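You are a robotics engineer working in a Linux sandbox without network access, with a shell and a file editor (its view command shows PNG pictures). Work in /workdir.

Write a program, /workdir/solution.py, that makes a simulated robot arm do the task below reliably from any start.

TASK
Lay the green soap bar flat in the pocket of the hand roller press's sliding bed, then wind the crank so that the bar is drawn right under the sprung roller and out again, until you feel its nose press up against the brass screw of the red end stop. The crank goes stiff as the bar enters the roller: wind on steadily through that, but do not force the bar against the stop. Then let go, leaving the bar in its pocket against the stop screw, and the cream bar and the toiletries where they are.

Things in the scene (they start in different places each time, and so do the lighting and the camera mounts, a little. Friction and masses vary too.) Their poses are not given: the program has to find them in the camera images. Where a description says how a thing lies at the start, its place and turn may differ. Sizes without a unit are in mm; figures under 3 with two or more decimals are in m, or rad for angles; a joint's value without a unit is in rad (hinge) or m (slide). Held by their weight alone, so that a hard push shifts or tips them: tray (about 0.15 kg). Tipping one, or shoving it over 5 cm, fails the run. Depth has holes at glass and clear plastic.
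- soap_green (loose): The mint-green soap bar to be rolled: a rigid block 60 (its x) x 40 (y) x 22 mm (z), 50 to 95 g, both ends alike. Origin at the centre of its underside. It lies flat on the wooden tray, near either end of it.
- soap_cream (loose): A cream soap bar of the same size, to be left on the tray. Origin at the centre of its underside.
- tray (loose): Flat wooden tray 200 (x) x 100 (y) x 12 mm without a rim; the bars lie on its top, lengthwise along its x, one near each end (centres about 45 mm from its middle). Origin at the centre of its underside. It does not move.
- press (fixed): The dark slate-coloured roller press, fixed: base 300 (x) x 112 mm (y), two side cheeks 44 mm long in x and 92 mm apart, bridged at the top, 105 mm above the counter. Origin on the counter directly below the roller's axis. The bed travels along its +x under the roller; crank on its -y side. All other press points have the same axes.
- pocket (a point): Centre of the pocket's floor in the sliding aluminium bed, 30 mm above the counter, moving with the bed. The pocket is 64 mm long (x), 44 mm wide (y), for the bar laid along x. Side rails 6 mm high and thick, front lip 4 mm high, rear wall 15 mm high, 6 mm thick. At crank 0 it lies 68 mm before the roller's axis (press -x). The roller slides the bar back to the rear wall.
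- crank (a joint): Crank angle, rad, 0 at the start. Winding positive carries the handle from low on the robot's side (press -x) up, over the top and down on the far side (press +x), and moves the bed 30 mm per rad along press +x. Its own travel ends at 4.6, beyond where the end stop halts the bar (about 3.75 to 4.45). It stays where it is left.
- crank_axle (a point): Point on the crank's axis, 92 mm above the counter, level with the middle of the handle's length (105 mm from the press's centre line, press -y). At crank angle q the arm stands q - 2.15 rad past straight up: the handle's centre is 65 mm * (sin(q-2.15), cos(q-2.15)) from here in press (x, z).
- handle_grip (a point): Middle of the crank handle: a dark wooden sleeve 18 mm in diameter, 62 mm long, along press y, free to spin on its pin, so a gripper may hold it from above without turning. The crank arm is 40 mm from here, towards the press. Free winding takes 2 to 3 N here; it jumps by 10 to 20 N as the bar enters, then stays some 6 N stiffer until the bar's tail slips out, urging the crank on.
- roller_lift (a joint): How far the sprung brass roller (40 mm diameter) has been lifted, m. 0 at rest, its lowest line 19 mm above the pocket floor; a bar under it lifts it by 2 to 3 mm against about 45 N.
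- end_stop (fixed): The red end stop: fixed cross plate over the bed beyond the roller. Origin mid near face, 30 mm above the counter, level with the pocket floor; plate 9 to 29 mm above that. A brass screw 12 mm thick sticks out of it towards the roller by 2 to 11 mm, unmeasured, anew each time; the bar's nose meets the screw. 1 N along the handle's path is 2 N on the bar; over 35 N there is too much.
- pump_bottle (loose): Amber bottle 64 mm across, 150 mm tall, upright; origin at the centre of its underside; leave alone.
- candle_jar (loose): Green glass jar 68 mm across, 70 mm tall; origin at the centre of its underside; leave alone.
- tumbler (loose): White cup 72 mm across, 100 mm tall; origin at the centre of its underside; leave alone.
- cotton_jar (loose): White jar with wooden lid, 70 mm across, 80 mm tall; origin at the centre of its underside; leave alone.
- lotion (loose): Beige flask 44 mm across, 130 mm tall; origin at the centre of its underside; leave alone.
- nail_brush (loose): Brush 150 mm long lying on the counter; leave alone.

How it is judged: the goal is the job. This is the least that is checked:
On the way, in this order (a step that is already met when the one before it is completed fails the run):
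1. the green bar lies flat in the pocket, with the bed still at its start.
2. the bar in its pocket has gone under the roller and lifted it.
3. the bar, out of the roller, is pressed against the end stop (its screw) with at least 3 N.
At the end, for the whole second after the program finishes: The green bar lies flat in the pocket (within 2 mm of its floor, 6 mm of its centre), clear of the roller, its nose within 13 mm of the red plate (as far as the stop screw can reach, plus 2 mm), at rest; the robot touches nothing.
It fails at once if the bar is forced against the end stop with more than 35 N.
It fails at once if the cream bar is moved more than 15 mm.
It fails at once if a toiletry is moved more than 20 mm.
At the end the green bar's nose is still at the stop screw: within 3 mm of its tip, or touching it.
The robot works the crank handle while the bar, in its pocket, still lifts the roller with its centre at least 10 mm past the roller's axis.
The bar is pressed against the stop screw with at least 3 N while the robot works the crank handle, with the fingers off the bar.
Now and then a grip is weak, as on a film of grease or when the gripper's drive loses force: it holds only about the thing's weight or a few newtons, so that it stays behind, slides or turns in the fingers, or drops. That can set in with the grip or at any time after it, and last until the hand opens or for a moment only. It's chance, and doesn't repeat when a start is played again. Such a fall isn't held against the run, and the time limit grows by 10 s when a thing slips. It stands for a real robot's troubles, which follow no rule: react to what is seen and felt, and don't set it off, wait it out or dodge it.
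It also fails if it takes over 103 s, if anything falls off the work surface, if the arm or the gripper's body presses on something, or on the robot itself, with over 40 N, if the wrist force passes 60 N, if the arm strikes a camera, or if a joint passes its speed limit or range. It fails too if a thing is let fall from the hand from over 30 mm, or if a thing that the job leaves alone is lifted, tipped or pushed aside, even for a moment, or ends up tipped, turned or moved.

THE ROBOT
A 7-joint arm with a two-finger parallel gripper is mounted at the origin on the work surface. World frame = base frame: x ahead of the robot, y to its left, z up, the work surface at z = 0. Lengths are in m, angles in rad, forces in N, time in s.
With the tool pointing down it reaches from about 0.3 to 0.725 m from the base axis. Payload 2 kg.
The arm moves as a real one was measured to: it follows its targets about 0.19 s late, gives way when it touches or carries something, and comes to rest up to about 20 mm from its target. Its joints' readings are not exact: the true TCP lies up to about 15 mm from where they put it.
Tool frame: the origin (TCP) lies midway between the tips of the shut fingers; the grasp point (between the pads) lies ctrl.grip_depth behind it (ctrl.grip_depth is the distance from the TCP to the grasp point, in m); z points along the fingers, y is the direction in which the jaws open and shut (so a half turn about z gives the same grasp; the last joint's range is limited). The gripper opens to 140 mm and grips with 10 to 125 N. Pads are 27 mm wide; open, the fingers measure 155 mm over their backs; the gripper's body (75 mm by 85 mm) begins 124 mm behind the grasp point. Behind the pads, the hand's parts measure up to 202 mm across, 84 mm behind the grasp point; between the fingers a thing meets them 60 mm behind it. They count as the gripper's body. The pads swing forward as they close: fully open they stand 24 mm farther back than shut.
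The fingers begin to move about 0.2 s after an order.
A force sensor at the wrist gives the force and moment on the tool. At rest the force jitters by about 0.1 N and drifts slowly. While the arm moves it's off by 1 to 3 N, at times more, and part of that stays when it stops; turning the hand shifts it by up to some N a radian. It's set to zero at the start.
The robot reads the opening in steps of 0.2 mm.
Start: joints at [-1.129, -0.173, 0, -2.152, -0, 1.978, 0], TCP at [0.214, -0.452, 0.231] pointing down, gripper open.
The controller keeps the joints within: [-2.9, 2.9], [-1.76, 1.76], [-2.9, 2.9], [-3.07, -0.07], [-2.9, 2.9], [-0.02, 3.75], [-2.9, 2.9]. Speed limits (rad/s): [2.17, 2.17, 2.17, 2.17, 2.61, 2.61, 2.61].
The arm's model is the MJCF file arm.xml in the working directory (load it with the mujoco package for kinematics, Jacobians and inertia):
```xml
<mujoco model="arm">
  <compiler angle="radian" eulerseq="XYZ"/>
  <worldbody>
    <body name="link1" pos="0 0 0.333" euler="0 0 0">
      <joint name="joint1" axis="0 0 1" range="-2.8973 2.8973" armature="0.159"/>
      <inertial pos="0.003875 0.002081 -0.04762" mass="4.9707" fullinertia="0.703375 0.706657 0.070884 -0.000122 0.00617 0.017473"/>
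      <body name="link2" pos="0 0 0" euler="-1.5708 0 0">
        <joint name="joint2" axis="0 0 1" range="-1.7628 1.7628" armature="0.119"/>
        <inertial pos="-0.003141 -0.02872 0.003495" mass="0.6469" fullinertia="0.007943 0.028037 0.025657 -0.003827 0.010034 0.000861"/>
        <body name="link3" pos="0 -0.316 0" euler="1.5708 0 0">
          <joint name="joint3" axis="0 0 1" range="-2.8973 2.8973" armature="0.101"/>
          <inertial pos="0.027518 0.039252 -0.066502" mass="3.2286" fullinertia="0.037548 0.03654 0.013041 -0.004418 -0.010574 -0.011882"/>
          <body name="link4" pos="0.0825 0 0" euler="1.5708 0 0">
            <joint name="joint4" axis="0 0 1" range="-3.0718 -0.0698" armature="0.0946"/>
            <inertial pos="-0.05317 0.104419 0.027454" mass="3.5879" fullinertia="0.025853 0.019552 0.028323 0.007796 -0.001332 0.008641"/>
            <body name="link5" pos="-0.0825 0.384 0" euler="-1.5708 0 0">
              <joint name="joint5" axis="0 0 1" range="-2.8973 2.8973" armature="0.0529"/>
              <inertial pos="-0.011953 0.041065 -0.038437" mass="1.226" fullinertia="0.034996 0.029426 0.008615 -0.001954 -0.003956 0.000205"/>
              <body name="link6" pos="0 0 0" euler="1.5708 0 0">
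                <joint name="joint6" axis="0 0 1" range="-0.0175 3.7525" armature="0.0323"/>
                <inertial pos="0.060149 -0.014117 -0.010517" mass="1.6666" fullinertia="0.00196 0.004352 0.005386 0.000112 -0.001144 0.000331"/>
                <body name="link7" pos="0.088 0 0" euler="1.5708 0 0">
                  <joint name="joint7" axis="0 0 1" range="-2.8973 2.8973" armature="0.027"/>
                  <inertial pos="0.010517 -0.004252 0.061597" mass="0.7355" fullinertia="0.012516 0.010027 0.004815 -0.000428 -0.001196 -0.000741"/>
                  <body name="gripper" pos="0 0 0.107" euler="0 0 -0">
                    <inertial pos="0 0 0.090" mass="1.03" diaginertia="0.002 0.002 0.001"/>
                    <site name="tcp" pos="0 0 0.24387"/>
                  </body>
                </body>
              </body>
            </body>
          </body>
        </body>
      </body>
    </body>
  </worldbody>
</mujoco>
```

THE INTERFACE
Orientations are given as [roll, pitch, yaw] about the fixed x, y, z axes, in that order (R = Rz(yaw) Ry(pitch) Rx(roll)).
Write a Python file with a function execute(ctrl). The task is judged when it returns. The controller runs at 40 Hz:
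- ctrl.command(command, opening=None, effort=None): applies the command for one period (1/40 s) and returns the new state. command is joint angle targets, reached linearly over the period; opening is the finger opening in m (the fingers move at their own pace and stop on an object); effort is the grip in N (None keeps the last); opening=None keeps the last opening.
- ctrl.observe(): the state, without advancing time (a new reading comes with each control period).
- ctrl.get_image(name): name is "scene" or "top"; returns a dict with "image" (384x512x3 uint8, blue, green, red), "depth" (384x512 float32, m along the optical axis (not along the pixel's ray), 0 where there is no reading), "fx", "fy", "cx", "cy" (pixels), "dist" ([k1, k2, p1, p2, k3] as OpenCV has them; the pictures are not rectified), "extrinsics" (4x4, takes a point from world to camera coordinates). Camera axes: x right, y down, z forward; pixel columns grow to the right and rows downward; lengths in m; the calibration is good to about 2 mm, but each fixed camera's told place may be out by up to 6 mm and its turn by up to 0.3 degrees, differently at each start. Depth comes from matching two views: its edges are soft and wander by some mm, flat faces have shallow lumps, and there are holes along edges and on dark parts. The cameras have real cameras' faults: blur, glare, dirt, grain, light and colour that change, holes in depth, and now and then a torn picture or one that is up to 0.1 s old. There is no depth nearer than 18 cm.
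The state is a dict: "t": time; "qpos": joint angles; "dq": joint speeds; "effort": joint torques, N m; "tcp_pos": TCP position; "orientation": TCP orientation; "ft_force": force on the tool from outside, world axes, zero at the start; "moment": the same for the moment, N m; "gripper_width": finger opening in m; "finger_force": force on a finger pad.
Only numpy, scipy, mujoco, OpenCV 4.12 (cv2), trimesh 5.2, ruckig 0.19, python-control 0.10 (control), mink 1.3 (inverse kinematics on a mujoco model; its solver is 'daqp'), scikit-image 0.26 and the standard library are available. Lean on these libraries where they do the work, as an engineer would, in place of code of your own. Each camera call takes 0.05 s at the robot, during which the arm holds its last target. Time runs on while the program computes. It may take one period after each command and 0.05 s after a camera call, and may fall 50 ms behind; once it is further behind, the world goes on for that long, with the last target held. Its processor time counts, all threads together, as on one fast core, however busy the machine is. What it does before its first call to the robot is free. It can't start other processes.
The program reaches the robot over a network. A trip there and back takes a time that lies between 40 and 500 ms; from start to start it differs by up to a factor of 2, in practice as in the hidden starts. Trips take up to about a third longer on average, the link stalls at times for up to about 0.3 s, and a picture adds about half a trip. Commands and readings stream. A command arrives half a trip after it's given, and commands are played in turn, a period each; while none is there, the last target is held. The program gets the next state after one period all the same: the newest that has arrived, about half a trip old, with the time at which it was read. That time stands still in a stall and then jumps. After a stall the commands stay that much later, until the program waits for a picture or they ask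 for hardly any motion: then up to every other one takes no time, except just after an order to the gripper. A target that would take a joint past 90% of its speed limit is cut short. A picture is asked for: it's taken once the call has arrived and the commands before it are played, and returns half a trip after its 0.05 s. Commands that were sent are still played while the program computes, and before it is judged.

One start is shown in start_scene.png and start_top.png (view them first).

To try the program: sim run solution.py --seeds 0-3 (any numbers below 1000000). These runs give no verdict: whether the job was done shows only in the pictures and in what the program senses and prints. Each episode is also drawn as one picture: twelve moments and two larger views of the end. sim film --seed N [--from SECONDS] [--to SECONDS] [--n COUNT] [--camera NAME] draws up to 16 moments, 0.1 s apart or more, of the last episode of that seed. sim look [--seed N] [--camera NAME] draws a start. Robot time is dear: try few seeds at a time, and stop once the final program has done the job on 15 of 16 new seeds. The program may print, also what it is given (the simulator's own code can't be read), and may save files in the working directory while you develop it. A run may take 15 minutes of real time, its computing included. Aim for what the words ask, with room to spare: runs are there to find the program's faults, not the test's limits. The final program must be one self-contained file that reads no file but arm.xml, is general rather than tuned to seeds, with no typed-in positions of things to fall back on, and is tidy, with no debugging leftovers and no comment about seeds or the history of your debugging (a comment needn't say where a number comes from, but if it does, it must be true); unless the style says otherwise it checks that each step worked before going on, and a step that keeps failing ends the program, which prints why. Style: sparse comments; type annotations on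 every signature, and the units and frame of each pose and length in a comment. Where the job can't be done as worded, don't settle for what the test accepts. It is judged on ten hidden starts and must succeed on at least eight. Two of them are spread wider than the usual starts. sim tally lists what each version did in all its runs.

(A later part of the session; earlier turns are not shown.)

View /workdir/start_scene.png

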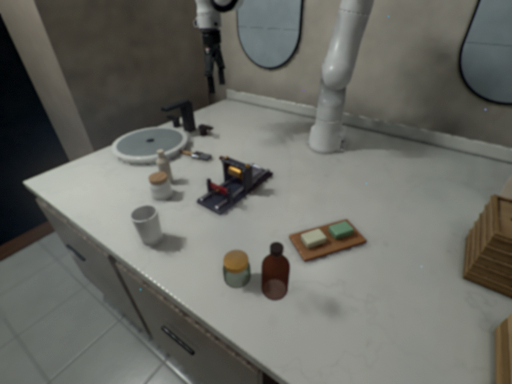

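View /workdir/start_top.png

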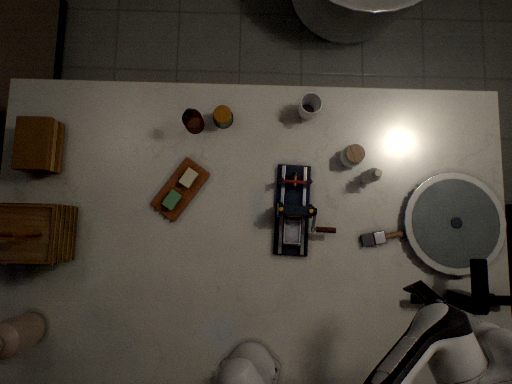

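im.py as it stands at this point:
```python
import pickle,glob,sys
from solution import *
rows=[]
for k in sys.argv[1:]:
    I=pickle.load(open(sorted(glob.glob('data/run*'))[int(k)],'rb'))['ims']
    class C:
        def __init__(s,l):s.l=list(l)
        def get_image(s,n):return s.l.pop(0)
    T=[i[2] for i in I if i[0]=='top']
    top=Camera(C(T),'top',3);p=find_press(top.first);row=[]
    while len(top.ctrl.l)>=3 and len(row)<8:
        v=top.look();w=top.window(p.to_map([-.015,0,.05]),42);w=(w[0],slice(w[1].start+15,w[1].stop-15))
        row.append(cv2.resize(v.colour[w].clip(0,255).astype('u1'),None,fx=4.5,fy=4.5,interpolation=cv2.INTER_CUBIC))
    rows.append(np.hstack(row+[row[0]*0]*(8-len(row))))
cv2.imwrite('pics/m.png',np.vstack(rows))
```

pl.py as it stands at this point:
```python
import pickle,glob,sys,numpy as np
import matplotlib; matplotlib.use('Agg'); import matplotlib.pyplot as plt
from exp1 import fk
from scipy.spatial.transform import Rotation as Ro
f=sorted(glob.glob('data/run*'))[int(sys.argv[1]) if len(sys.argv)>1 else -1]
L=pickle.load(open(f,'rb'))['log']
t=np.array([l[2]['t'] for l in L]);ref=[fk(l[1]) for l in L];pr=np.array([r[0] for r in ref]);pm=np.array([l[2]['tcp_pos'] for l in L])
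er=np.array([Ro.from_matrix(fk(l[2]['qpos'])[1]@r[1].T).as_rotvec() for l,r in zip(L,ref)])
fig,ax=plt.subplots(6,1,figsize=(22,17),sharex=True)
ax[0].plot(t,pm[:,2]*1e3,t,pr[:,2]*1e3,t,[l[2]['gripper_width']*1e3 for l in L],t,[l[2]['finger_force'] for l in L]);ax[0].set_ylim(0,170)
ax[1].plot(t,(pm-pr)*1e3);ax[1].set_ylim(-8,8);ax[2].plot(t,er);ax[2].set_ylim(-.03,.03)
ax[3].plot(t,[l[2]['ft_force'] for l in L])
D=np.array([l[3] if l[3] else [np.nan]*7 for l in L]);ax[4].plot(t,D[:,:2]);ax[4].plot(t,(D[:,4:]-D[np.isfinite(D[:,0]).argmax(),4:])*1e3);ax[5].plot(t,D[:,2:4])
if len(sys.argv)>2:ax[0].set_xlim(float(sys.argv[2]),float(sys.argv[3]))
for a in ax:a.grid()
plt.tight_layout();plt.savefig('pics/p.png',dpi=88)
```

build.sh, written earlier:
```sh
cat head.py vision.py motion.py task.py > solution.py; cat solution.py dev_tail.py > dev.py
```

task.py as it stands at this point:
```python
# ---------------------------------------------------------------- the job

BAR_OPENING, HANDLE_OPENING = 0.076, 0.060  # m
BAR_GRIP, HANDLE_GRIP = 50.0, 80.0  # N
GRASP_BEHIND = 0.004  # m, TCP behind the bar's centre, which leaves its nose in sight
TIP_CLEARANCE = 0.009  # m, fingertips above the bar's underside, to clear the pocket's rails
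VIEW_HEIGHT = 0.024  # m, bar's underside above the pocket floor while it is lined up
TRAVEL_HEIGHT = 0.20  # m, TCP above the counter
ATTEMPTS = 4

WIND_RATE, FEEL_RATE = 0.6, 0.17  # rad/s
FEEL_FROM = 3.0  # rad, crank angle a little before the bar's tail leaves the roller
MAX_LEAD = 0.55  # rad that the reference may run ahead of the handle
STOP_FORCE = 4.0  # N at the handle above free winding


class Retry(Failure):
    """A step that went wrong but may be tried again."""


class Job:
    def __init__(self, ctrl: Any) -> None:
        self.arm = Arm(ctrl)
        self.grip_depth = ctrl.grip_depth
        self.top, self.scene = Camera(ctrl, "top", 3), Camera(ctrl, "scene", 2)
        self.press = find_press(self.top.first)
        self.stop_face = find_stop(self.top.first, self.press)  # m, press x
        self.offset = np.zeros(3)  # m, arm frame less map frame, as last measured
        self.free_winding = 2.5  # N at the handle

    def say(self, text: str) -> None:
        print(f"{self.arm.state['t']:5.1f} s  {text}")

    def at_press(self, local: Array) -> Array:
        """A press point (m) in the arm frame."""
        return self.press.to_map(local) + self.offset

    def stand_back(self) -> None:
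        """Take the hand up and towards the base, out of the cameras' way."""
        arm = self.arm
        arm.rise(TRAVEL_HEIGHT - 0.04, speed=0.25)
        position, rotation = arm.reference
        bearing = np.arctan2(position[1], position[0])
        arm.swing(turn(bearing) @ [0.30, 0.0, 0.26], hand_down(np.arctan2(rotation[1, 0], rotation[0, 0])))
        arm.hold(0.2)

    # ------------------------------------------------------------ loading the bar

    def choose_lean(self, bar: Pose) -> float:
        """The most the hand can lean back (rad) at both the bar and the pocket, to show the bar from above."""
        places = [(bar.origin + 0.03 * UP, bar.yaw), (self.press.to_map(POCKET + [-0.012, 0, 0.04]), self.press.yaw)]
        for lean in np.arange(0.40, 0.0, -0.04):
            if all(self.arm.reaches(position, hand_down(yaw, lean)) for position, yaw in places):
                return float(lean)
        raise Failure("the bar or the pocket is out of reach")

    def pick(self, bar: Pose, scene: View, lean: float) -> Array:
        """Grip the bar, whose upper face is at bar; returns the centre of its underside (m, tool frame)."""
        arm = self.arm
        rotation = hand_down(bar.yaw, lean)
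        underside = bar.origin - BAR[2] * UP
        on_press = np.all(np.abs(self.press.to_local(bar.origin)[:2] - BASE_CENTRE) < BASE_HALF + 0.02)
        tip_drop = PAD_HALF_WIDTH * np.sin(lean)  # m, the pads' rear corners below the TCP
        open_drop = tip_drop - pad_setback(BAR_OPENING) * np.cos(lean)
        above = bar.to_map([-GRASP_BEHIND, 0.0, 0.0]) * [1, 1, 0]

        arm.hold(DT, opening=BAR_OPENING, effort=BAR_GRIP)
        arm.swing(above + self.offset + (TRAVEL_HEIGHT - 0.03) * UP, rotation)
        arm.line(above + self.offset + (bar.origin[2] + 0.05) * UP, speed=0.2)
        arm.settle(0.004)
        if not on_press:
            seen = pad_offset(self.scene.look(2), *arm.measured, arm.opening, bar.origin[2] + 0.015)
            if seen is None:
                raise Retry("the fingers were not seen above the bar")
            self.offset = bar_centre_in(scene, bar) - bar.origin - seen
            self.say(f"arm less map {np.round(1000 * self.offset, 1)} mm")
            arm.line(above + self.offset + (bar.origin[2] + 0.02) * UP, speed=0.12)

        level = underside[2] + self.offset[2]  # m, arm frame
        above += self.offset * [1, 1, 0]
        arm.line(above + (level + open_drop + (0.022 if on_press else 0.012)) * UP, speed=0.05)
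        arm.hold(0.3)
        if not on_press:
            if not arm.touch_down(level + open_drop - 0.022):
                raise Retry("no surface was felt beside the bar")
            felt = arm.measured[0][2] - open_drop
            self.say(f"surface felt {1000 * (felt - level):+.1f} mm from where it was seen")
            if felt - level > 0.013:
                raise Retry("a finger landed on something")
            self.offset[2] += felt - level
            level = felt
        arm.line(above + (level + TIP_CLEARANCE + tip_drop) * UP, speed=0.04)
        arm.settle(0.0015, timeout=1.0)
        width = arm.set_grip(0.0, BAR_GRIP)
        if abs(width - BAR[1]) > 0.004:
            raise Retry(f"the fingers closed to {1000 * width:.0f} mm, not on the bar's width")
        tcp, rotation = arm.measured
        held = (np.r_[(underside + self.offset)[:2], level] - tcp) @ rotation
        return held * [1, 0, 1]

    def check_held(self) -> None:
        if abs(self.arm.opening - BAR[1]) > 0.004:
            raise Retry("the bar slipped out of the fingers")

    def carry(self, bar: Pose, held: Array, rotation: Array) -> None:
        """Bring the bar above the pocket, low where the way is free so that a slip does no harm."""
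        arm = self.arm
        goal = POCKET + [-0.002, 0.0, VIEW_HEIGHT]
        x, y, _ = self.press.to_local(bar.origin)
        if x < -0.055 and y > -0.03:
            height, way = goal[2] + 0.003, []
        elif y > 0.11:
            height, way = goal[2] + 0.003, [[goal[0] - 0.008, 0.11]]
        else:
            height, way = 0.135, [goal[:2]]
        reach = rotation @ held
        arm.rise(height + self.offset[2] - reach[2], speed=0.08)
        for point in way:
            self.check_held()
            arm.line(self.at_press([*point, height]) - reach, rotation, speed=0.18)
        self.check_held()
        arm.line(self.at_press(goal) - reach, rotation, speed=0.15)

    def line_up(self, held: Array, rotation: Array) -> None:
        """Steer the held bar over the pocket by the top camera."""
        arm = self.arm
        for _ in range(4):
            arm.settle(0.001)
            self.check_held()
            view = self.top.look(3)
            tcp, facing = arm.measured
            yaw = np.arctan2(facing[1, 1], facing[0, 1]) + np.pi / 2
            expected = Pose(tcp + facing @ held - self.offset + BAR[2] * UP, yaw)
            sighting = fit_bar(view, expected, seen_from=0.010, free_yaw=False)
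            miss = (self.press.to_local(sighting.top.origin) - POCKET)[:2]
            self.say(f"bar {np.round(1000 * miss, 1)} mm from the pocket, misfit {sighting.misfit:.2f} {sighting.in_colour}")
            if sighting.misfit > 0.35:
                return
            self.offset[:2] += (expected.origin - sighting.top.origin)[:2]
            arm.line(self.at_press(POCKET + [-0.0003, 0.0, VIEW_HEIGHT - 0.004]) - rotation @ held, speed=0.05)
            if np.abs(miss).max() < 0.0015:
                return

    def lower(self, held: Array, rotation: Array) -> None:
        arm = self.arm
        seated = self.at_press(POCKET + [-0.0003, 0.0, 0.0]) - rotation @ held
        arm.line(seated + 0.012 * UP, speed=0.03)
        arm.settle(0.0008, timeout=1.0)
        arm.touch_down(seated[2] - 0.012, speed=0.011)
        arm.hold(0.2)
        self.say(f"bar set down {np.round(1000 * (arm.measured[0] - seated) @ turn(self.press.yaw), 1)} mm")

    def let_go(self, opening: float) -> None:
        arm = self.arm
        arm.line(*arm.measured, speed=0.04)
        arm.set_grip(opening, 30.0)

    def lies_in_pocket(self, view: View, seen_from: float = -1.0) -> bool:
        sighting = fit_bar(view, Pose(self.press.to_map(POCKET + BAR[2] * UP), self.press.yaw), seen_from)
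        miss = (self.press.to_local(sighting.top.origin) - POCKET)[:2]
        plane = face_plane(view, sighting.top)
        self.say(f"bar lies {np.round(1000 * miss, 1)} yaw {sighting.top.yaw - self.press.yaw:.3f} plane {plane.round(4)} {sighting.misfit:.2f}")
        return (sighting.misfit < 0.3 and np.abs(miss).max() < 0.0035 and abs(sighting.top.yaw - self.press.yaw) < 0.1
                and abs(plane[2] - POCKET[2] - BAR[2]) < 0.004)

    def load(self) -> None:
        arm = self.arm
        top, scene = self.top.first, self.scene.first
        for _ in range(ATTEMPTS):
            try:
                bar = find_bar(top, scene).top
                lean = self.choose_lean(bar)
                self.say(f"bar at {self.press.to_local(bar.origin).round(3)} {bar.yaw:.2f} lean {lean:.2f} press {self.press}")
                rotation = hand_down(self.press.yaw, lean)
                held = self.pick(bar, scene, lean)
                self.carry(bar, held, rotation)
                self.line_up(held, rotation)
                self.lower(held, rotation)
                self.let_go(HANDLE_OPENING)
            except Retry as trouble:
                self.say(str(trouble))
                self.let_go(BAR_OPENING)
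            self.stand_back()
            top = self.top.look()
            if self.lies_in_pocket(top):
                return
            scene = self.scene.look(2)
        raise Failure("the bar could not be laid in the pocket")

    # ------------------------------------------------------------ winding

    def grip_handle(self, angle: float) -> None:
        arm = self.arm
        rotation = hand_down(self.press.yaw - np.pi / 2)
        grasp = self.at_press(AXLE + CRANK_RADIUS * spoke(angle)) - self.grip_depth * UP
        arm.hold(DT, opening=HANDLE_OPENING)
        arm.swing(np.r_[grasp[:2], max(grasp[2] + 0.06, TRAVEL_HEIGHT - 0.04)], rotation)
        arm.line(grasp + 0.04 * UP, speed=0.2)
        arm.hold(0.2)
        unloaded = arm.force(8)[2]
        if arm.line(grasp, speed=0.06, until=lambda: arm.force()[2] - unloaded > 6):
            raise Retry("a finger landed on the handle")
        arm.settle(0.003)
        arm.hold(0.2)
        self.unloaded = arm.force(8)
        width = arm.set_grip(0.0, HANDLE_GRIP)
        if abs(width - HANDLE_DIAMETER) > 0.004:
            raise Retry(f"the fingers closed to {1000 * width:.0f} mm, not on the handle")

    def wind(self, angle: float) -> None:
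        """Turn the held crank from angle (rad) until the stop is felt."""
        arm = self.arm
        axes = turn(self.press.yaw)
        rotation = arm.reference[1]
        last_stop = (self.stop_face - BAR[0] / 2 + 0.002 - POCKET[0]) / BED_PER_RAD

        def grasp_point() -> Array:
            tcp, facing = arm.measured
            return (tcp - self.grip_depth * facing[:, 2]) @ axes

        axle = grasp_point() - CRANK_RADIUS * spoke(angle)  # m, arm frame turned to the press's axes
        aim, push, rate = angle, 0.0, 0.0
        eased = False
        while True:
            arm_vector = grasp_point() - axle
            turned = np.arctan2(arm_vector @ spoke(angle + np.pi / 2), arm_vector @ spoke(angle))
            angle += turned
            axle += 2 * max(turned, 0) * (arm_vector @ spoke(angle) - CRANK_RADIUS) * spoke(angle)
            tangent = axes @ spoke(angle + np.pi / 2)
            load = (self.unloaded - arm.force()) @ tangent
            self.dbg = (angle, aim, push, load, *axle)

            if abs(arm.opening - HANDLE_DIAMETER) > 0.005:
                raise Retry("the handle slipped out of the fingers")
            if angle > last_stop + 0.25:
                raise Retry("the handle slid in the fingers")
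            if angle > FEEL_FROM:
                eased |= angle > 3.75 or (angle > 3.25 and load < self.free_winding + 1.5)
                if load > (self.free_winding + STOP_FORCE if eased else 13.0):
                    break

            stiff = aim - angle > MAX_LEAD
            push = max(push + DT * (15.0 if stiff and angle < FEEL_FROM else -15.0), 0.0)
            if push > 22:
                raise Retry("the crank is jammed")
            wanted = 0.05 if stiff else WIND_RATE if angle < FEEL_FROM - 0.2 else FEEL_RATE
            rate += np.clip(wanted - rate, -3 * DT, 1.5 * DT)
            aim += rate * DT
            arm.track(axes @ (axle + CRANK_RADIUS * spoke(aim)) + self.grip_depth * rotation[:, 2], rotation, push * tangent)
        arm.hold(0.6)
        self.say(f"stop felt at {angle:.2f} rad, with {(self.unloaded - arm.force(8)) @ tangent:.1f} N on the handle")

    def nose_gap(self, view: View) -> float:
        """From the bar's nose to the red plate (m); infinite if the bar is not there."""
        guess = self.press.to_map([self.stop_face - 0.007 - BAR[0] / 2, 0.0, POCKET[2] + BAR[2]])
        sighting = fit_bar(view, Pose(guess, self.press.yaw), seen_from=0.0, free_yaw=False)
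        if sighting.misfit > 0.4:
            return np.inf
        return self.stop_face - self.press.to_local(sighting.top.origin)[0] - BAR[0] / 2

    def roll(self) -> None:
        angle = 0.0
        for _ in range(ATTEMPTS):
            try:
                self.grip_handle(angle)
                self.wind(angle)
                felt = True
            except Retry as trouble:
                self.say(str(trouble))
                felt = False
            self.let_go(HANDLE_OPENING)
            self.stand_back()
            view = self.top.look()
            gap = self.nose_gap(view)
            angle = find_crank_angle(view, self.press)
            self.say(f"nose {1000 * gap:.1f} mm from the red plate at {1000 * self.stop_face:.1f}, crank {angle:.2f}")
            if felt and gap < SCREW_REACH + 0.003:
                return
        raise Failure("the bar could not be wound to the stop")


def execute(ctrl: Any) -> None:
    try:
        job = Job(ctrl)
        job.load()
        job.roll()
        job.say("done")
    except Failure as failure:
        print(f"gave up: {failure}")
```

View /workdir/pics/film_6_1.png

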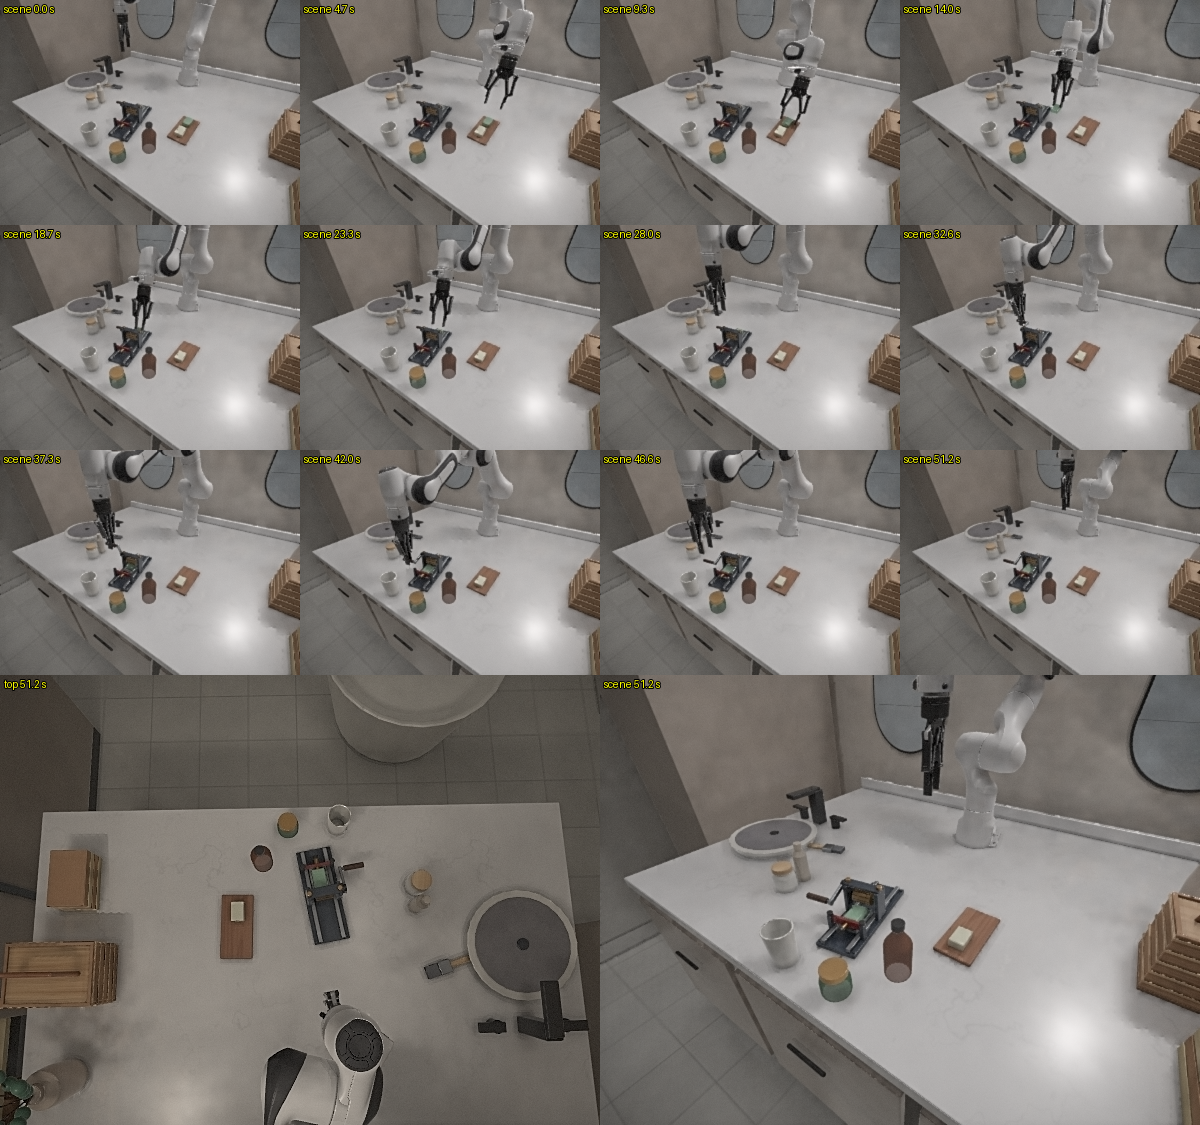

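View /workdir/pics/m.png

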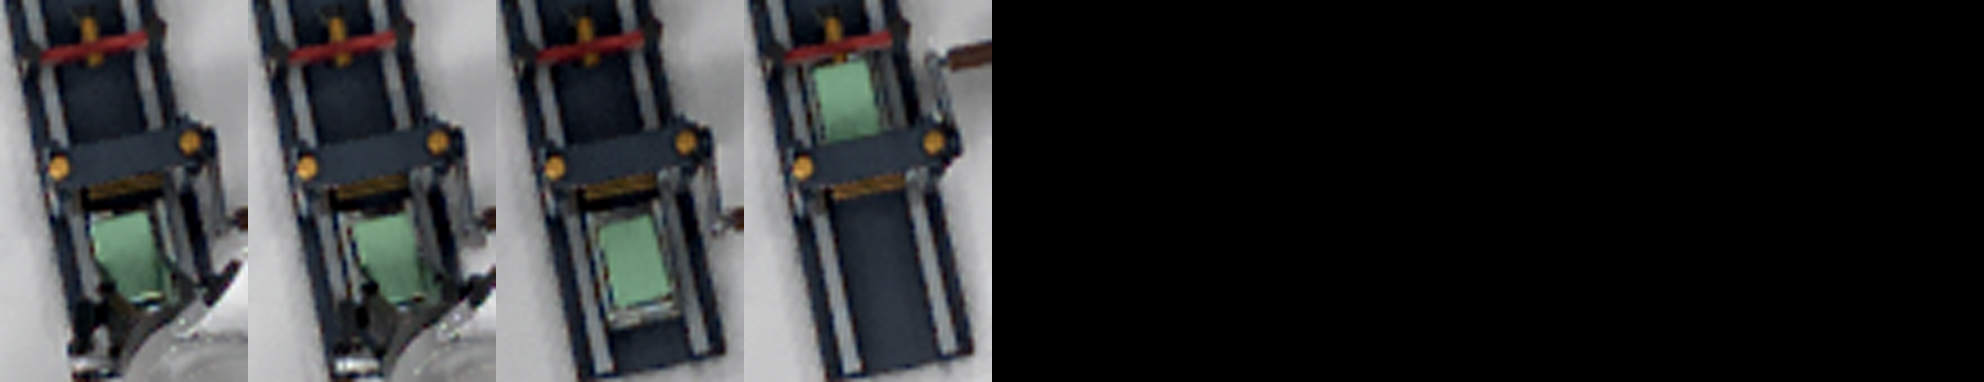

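```bash
cd /workdir; python - <<'E'
t=open('task.py').read()
t=t.replace("abs(width - BAR[1]) > 0.004","not grips(width, BAR[1])").replace("abs(self.arm.opening - BAR[1]) > 0.004","not grips(self.arm.opening, BAR[1])")
t=t.replace("abs(width - HANDLE_DIAMETER) > 0.004","not grips(width, HANDLE_DIAMETER)").replace("abs(arm.opening - HANDLE_DIAMETER) > 0.005","not grips(arm.opening, HANDLE_DIAMETER)")
t=t.replace('''class Job:''','''def grips(opening: float, size: float) -> bool:
    """Whether the opening (m) fits a thing of that size (m); the pads give a little."""
    return -0.008 < opening - size < 0.004


class Job:''')
open('task.py','w').write(t)
E
sh build.sh; for s in 11 13 0 14; do sim run dev.py --seeds $s; done; python im.py -4 -3 -2 -1
```

View /workdir/pics/m.png

```text
seed 11: ran (103.57 s, 1.71 s of it while the program computed)
  peaks (forces smoothed over 0.04 s; joint_speed as a share of its limit): {'wrist_N': 21.86, 'joint_speed': 0.54}
  printed:
      0.0 s  bar at [-0.098  0.392  0.032] -0.18 lean 0.28 press Pose(origin=array([ 0.47445957, -0.08457253,  0.        ]), yaw=np.float64(-0.18619542742305983))
      5.9 s  arm less map [0.2 0.3 6.6] mm
     10.4 s  surface felt +1.0 mm from where it was seen
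     18.2 s  bar [-1.7  2.1] mm from the pocket, misfit 0.10 False
     20.6 s  bar [-0.7  0.5] mm from the pocket, misfit 0.09 False
     25.6 s  bar set down [5.5 0.3 0.1] mm
     29.1 s  bar lies [ 7.4 -1.5] yaw 0.045 plane [ 0.1015 -0.0157  0.0532] 0.17
     29.1 s  bar at [-0.061 -0.001  0.053] -0.14 lean 0.28 press Pose(origin=array([ 0.47445957, -0.08457253,  0.        ]), yaw=np.float64(-0.18619542742305983))
     37.2 s  the bar slipped out of the fingers
     41.2 s  bar lies [ 6.1 -0.3] yaw -0.035 plane [0.1246 0.039  0.0538] 0.13
     41.2 s  bar at [-0.062 -0.     0.054] -0.22 lean 0.28 press Pose(origin=array([ 0.47445957, -0.08457253,  0.        ]), yaw=np.float64(-0.18619542742305983))
     50.3 s  bar [-2.2  0.8] mm from the pocket, misfit 0.10 False
     52.1 s  bar [-0.9 -0.8] mm from the pocket, misfit 0.09 False
     57.0 s  bar set down [4.6 0.2 1.9] mm
     60.5 s  bar lies [ 5.3 -0.9] yaw -0.005 plane [ 0.1671 -0.0617  0.0532] 0.14
     60.5 s  bar at [-0.063 -0.001  0.053] -0.19 lean 0.28 press Pose(origin=array([ 0.47445957, -0.08457253,  0.        ]), yaw=np.float64(-0.18619542742305983))
     69.6 s  bar [-3.2 -0.3] mm from the pocket, misfit 0.08 False
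     71.4 s  bar [0.5 0.6] mm from the pocket, misfit 0.08 False
     75.7 s  bar set down [1.1 0.7 3.7] mm
     79.2 s  bar lies [ 1.1 -1.5] yaw -0.016 plane [0.0481 0.0115 0.0513] 0.15
     96.9 s  stop felt at 3.85 rad, with 9.9 N on the handle
    101.0 s  nose -14.3 mm from the red plate at 86.6, crank 3.88
    101.0 s  done
    data/run_1799224767.11.pkl
seed 11 drawn, picture: /workdir/pics/film_7_11.png
1 run
seed 13: ran (54.0 s, 1.28 s of it while the program computed)
  peaks (forces smoothed over 0.04 s; joint_speed as a share of its limit): {'wrist_N': 22.89, 'joint_speed': 0.54}
  printed:
      0.0 s  bar at [-0.118  0.256  0.034] -0.22 lean 0.40 press Pose(origin=array([0.57837062, 0.00762935, 0.        ]), yaw=np.float64(-0.0972684123764633))
      6.2 s  arm less map [-9.9  1.3  5.8] mm
     10.5 s  surface felt +0.2 mm from where it was seen
     17.0 s  bar [-0.6  2.7] mm from the pocket, misfit 0.24 True
     19.0 s  bar [-1.6  0.5] mm from the pocket, misfit 0.29 True
     20.4 s  bar [-0.2  0.1] mm from the pocket, misfit 0.27 True
     25.5 s  bar set down [ 1.3  0.5 -0.6] mm
     29.2 s  bar lies [1.5 1.8] yaw -0.032 plane [-0.0294  0.0094  0.0532] 0.28
     47.2 s  stop felt at 3.84 rad, with 10.2 N on the handle
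     51.7 s  nose 10.6 mm from the red plate at 85.2, crank 3.84
     51.7 s  done
    data/run_1799224856.13.pkl
seed 13 drawn, picture: /workdir/pics/film_8_13.png
1 run
seed 0: ran (53.39 s, 0.99 s of it while the program computed)
  peaks (forces smoothed over 0.04 s; joint_speed as a share of its limit): {'wrist_N': 22.4, 'joint_speed': 0.57}
  printed:
      0.0 s  bar at [-0.094  0.369  0.032] 0.66 lean 0.36 press Pose(origin=array([0.49954289, 0.02460215, 0.        ]), yaw=np.float64(-0.19701902634670795))
      5.7 s  arm less map [-7.1  1.2  5.6] mm
      9.4 s  surface felt +3.5 mm from where it was seen
     16.8 s  bar [-3.5 -0.7] mm from the pocket, misfit 0.12 True
     19.0 s  bar [-1.  -0.2] mm from the pocket, misfit 0.13 True
     23.8 s  bar set down [ 0.7  0.5 -3.5] mm
     27.4 s  bar lies [0.4 0.4] yaw -0.052 plane [ 0.0646 -0.1326  0.0524] 0.15
     47.2 s  stop felt at 4.18 rad, with 8.5 N on the handle
     51.4 s  nose 7.8 mm from the red plate at 92.5, crank 4.18
     51.4 s  done
    data/run_1799224941.43.pkl
seed 0 drawn, picture: /workdir/pics/film_9_0.png
1 run
seed 14: ran (56.47 s, 0.92 s of it while the program computed)
  peaks (forces smoothed over 0.04 s; joint_speed as a share of its limit): {'wrist_N': 21.18, 'joint_speed': 0.42}
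  printed:
      0.0 s  bar at [-0.031  0.557  0.032] 0.25 lean 0.40 press Pose(origin=array([ 0.59975719, -0.16504888,  0.        ]), yaw=np.float64(0.14930057200504598))
      5.8 s  arm less map [ 1.8 -0.   7.3] mm
     10.3 s  surface felt +0.6 mm from where it was seen
     18.0 s  bar [ 5.1 11.5] mm from the pocket, misfit 0.11 True
     19.7 s  bar [-0.3 -1.1] mm from the pocket, misfit 0.10 True
     25.2 s  bar set down [ 1.6 -0.7 -1.8] mm
     28.8 s  bar lies [-1.4  0.3] yaw -0.003 plane [-0.0115  0.0522  0.0525] 0.19
     49.3 s  stop felt at 4.15 rad, with 8.8 N on the handle
     54.3 s  nose 5.5 mm from the red plate at 88.8, crank 4.16
     54.3 s  done
    data/run_1799225014.48.pkl
seed 14 drawn, picture: /workdir/pics/film_10_14.png
1 run
```

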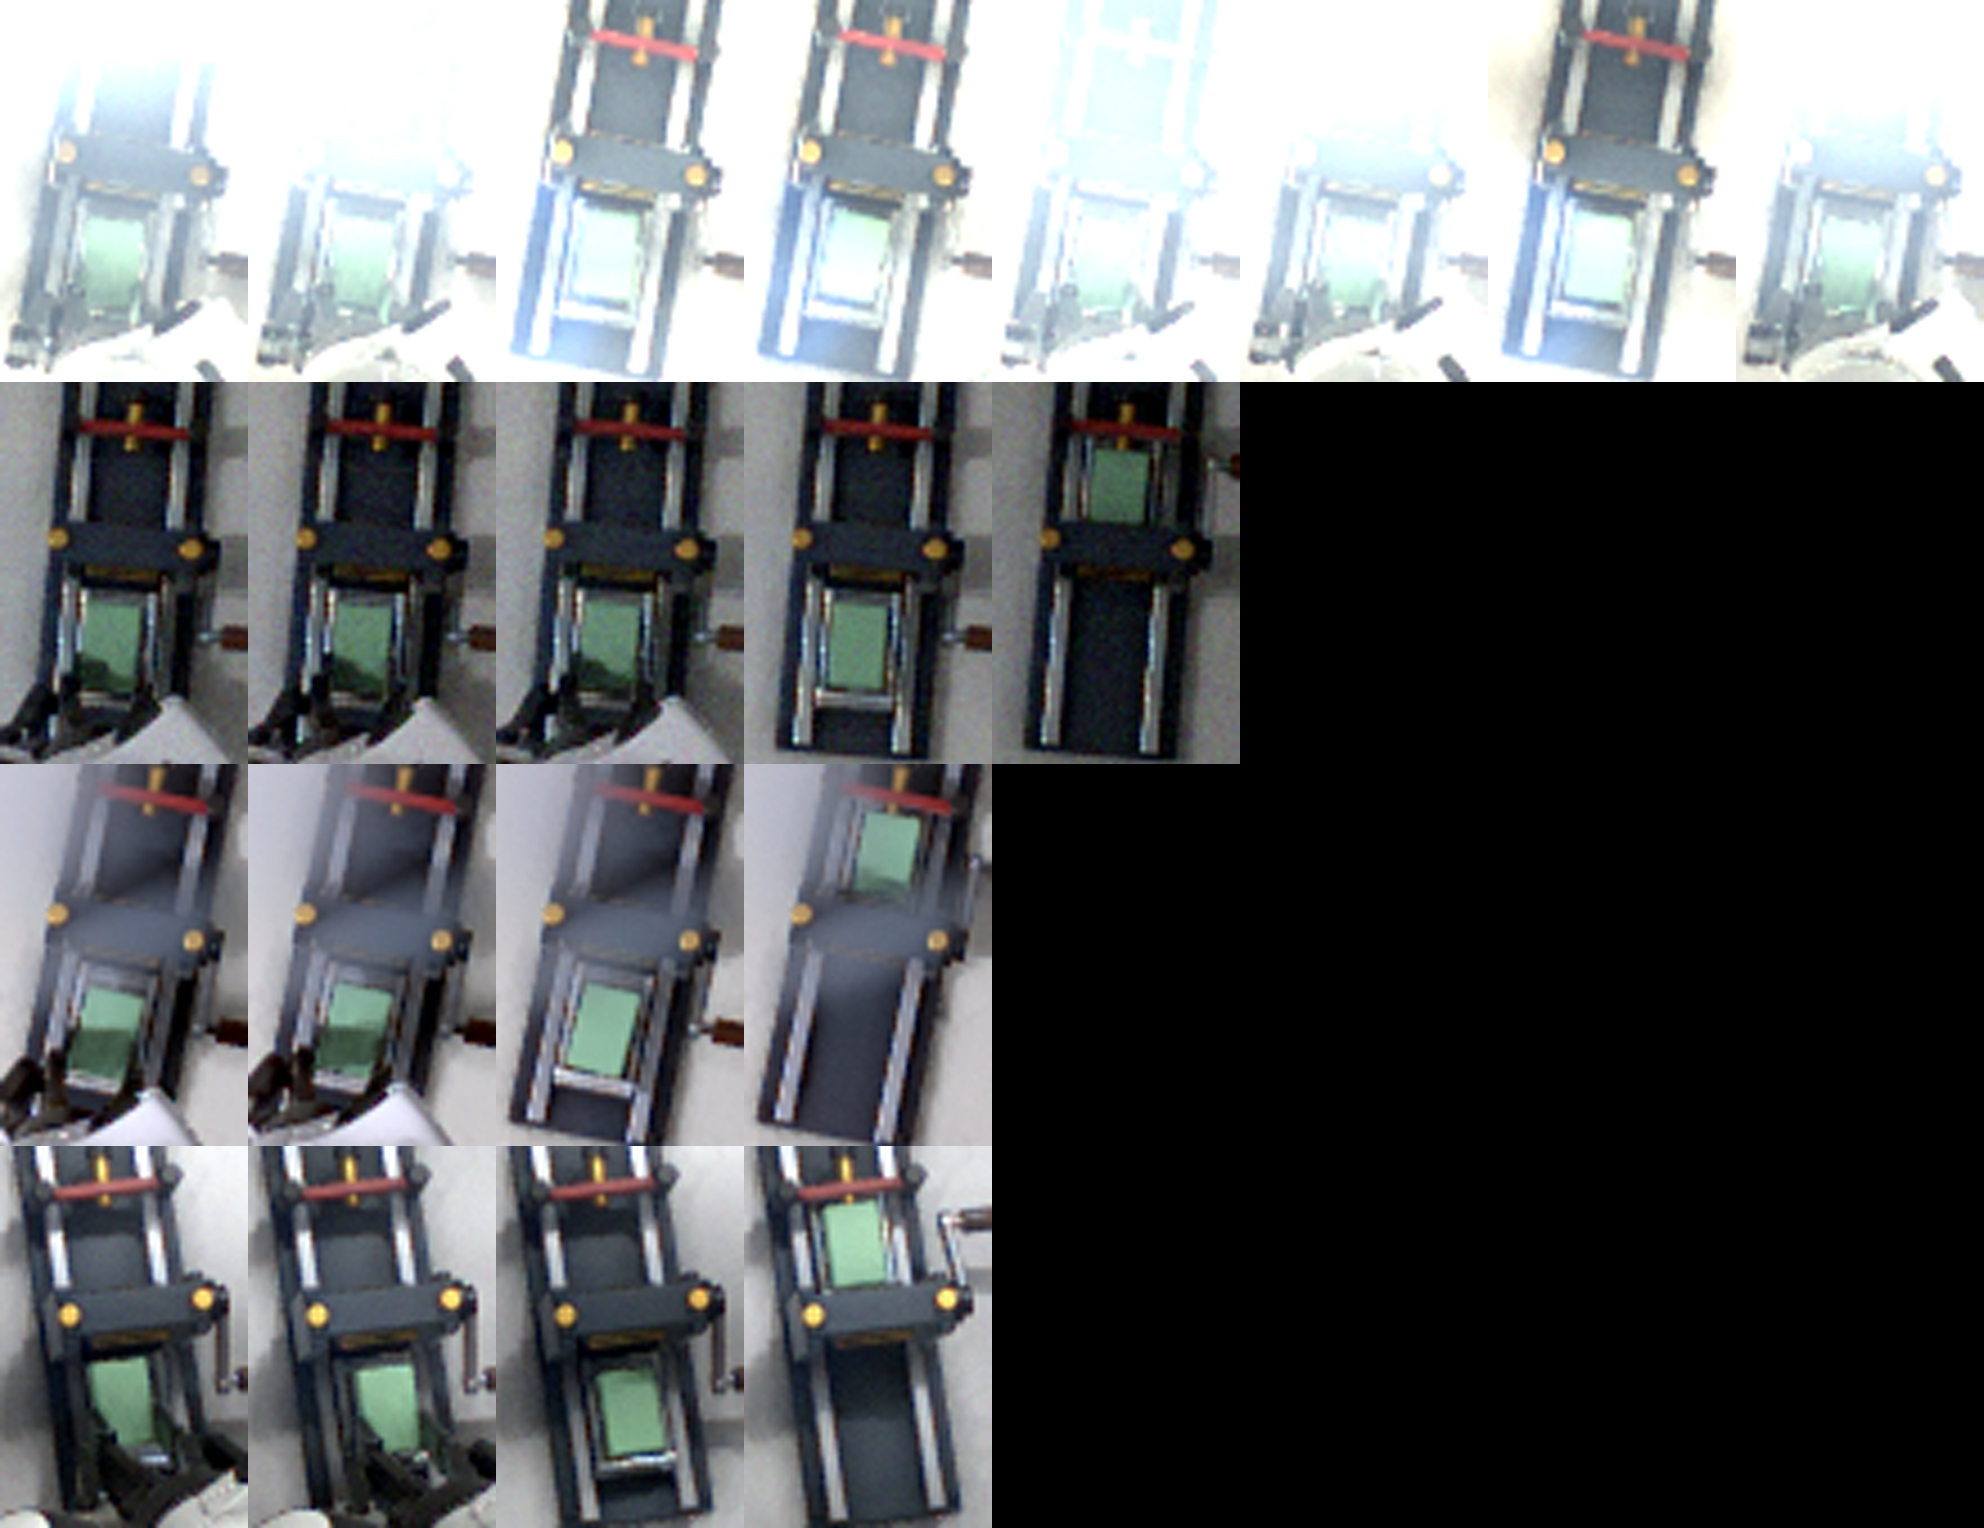

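```bash
cd /workdir; python pl.py -4 8 60
```

View /workdir/pics/p.png

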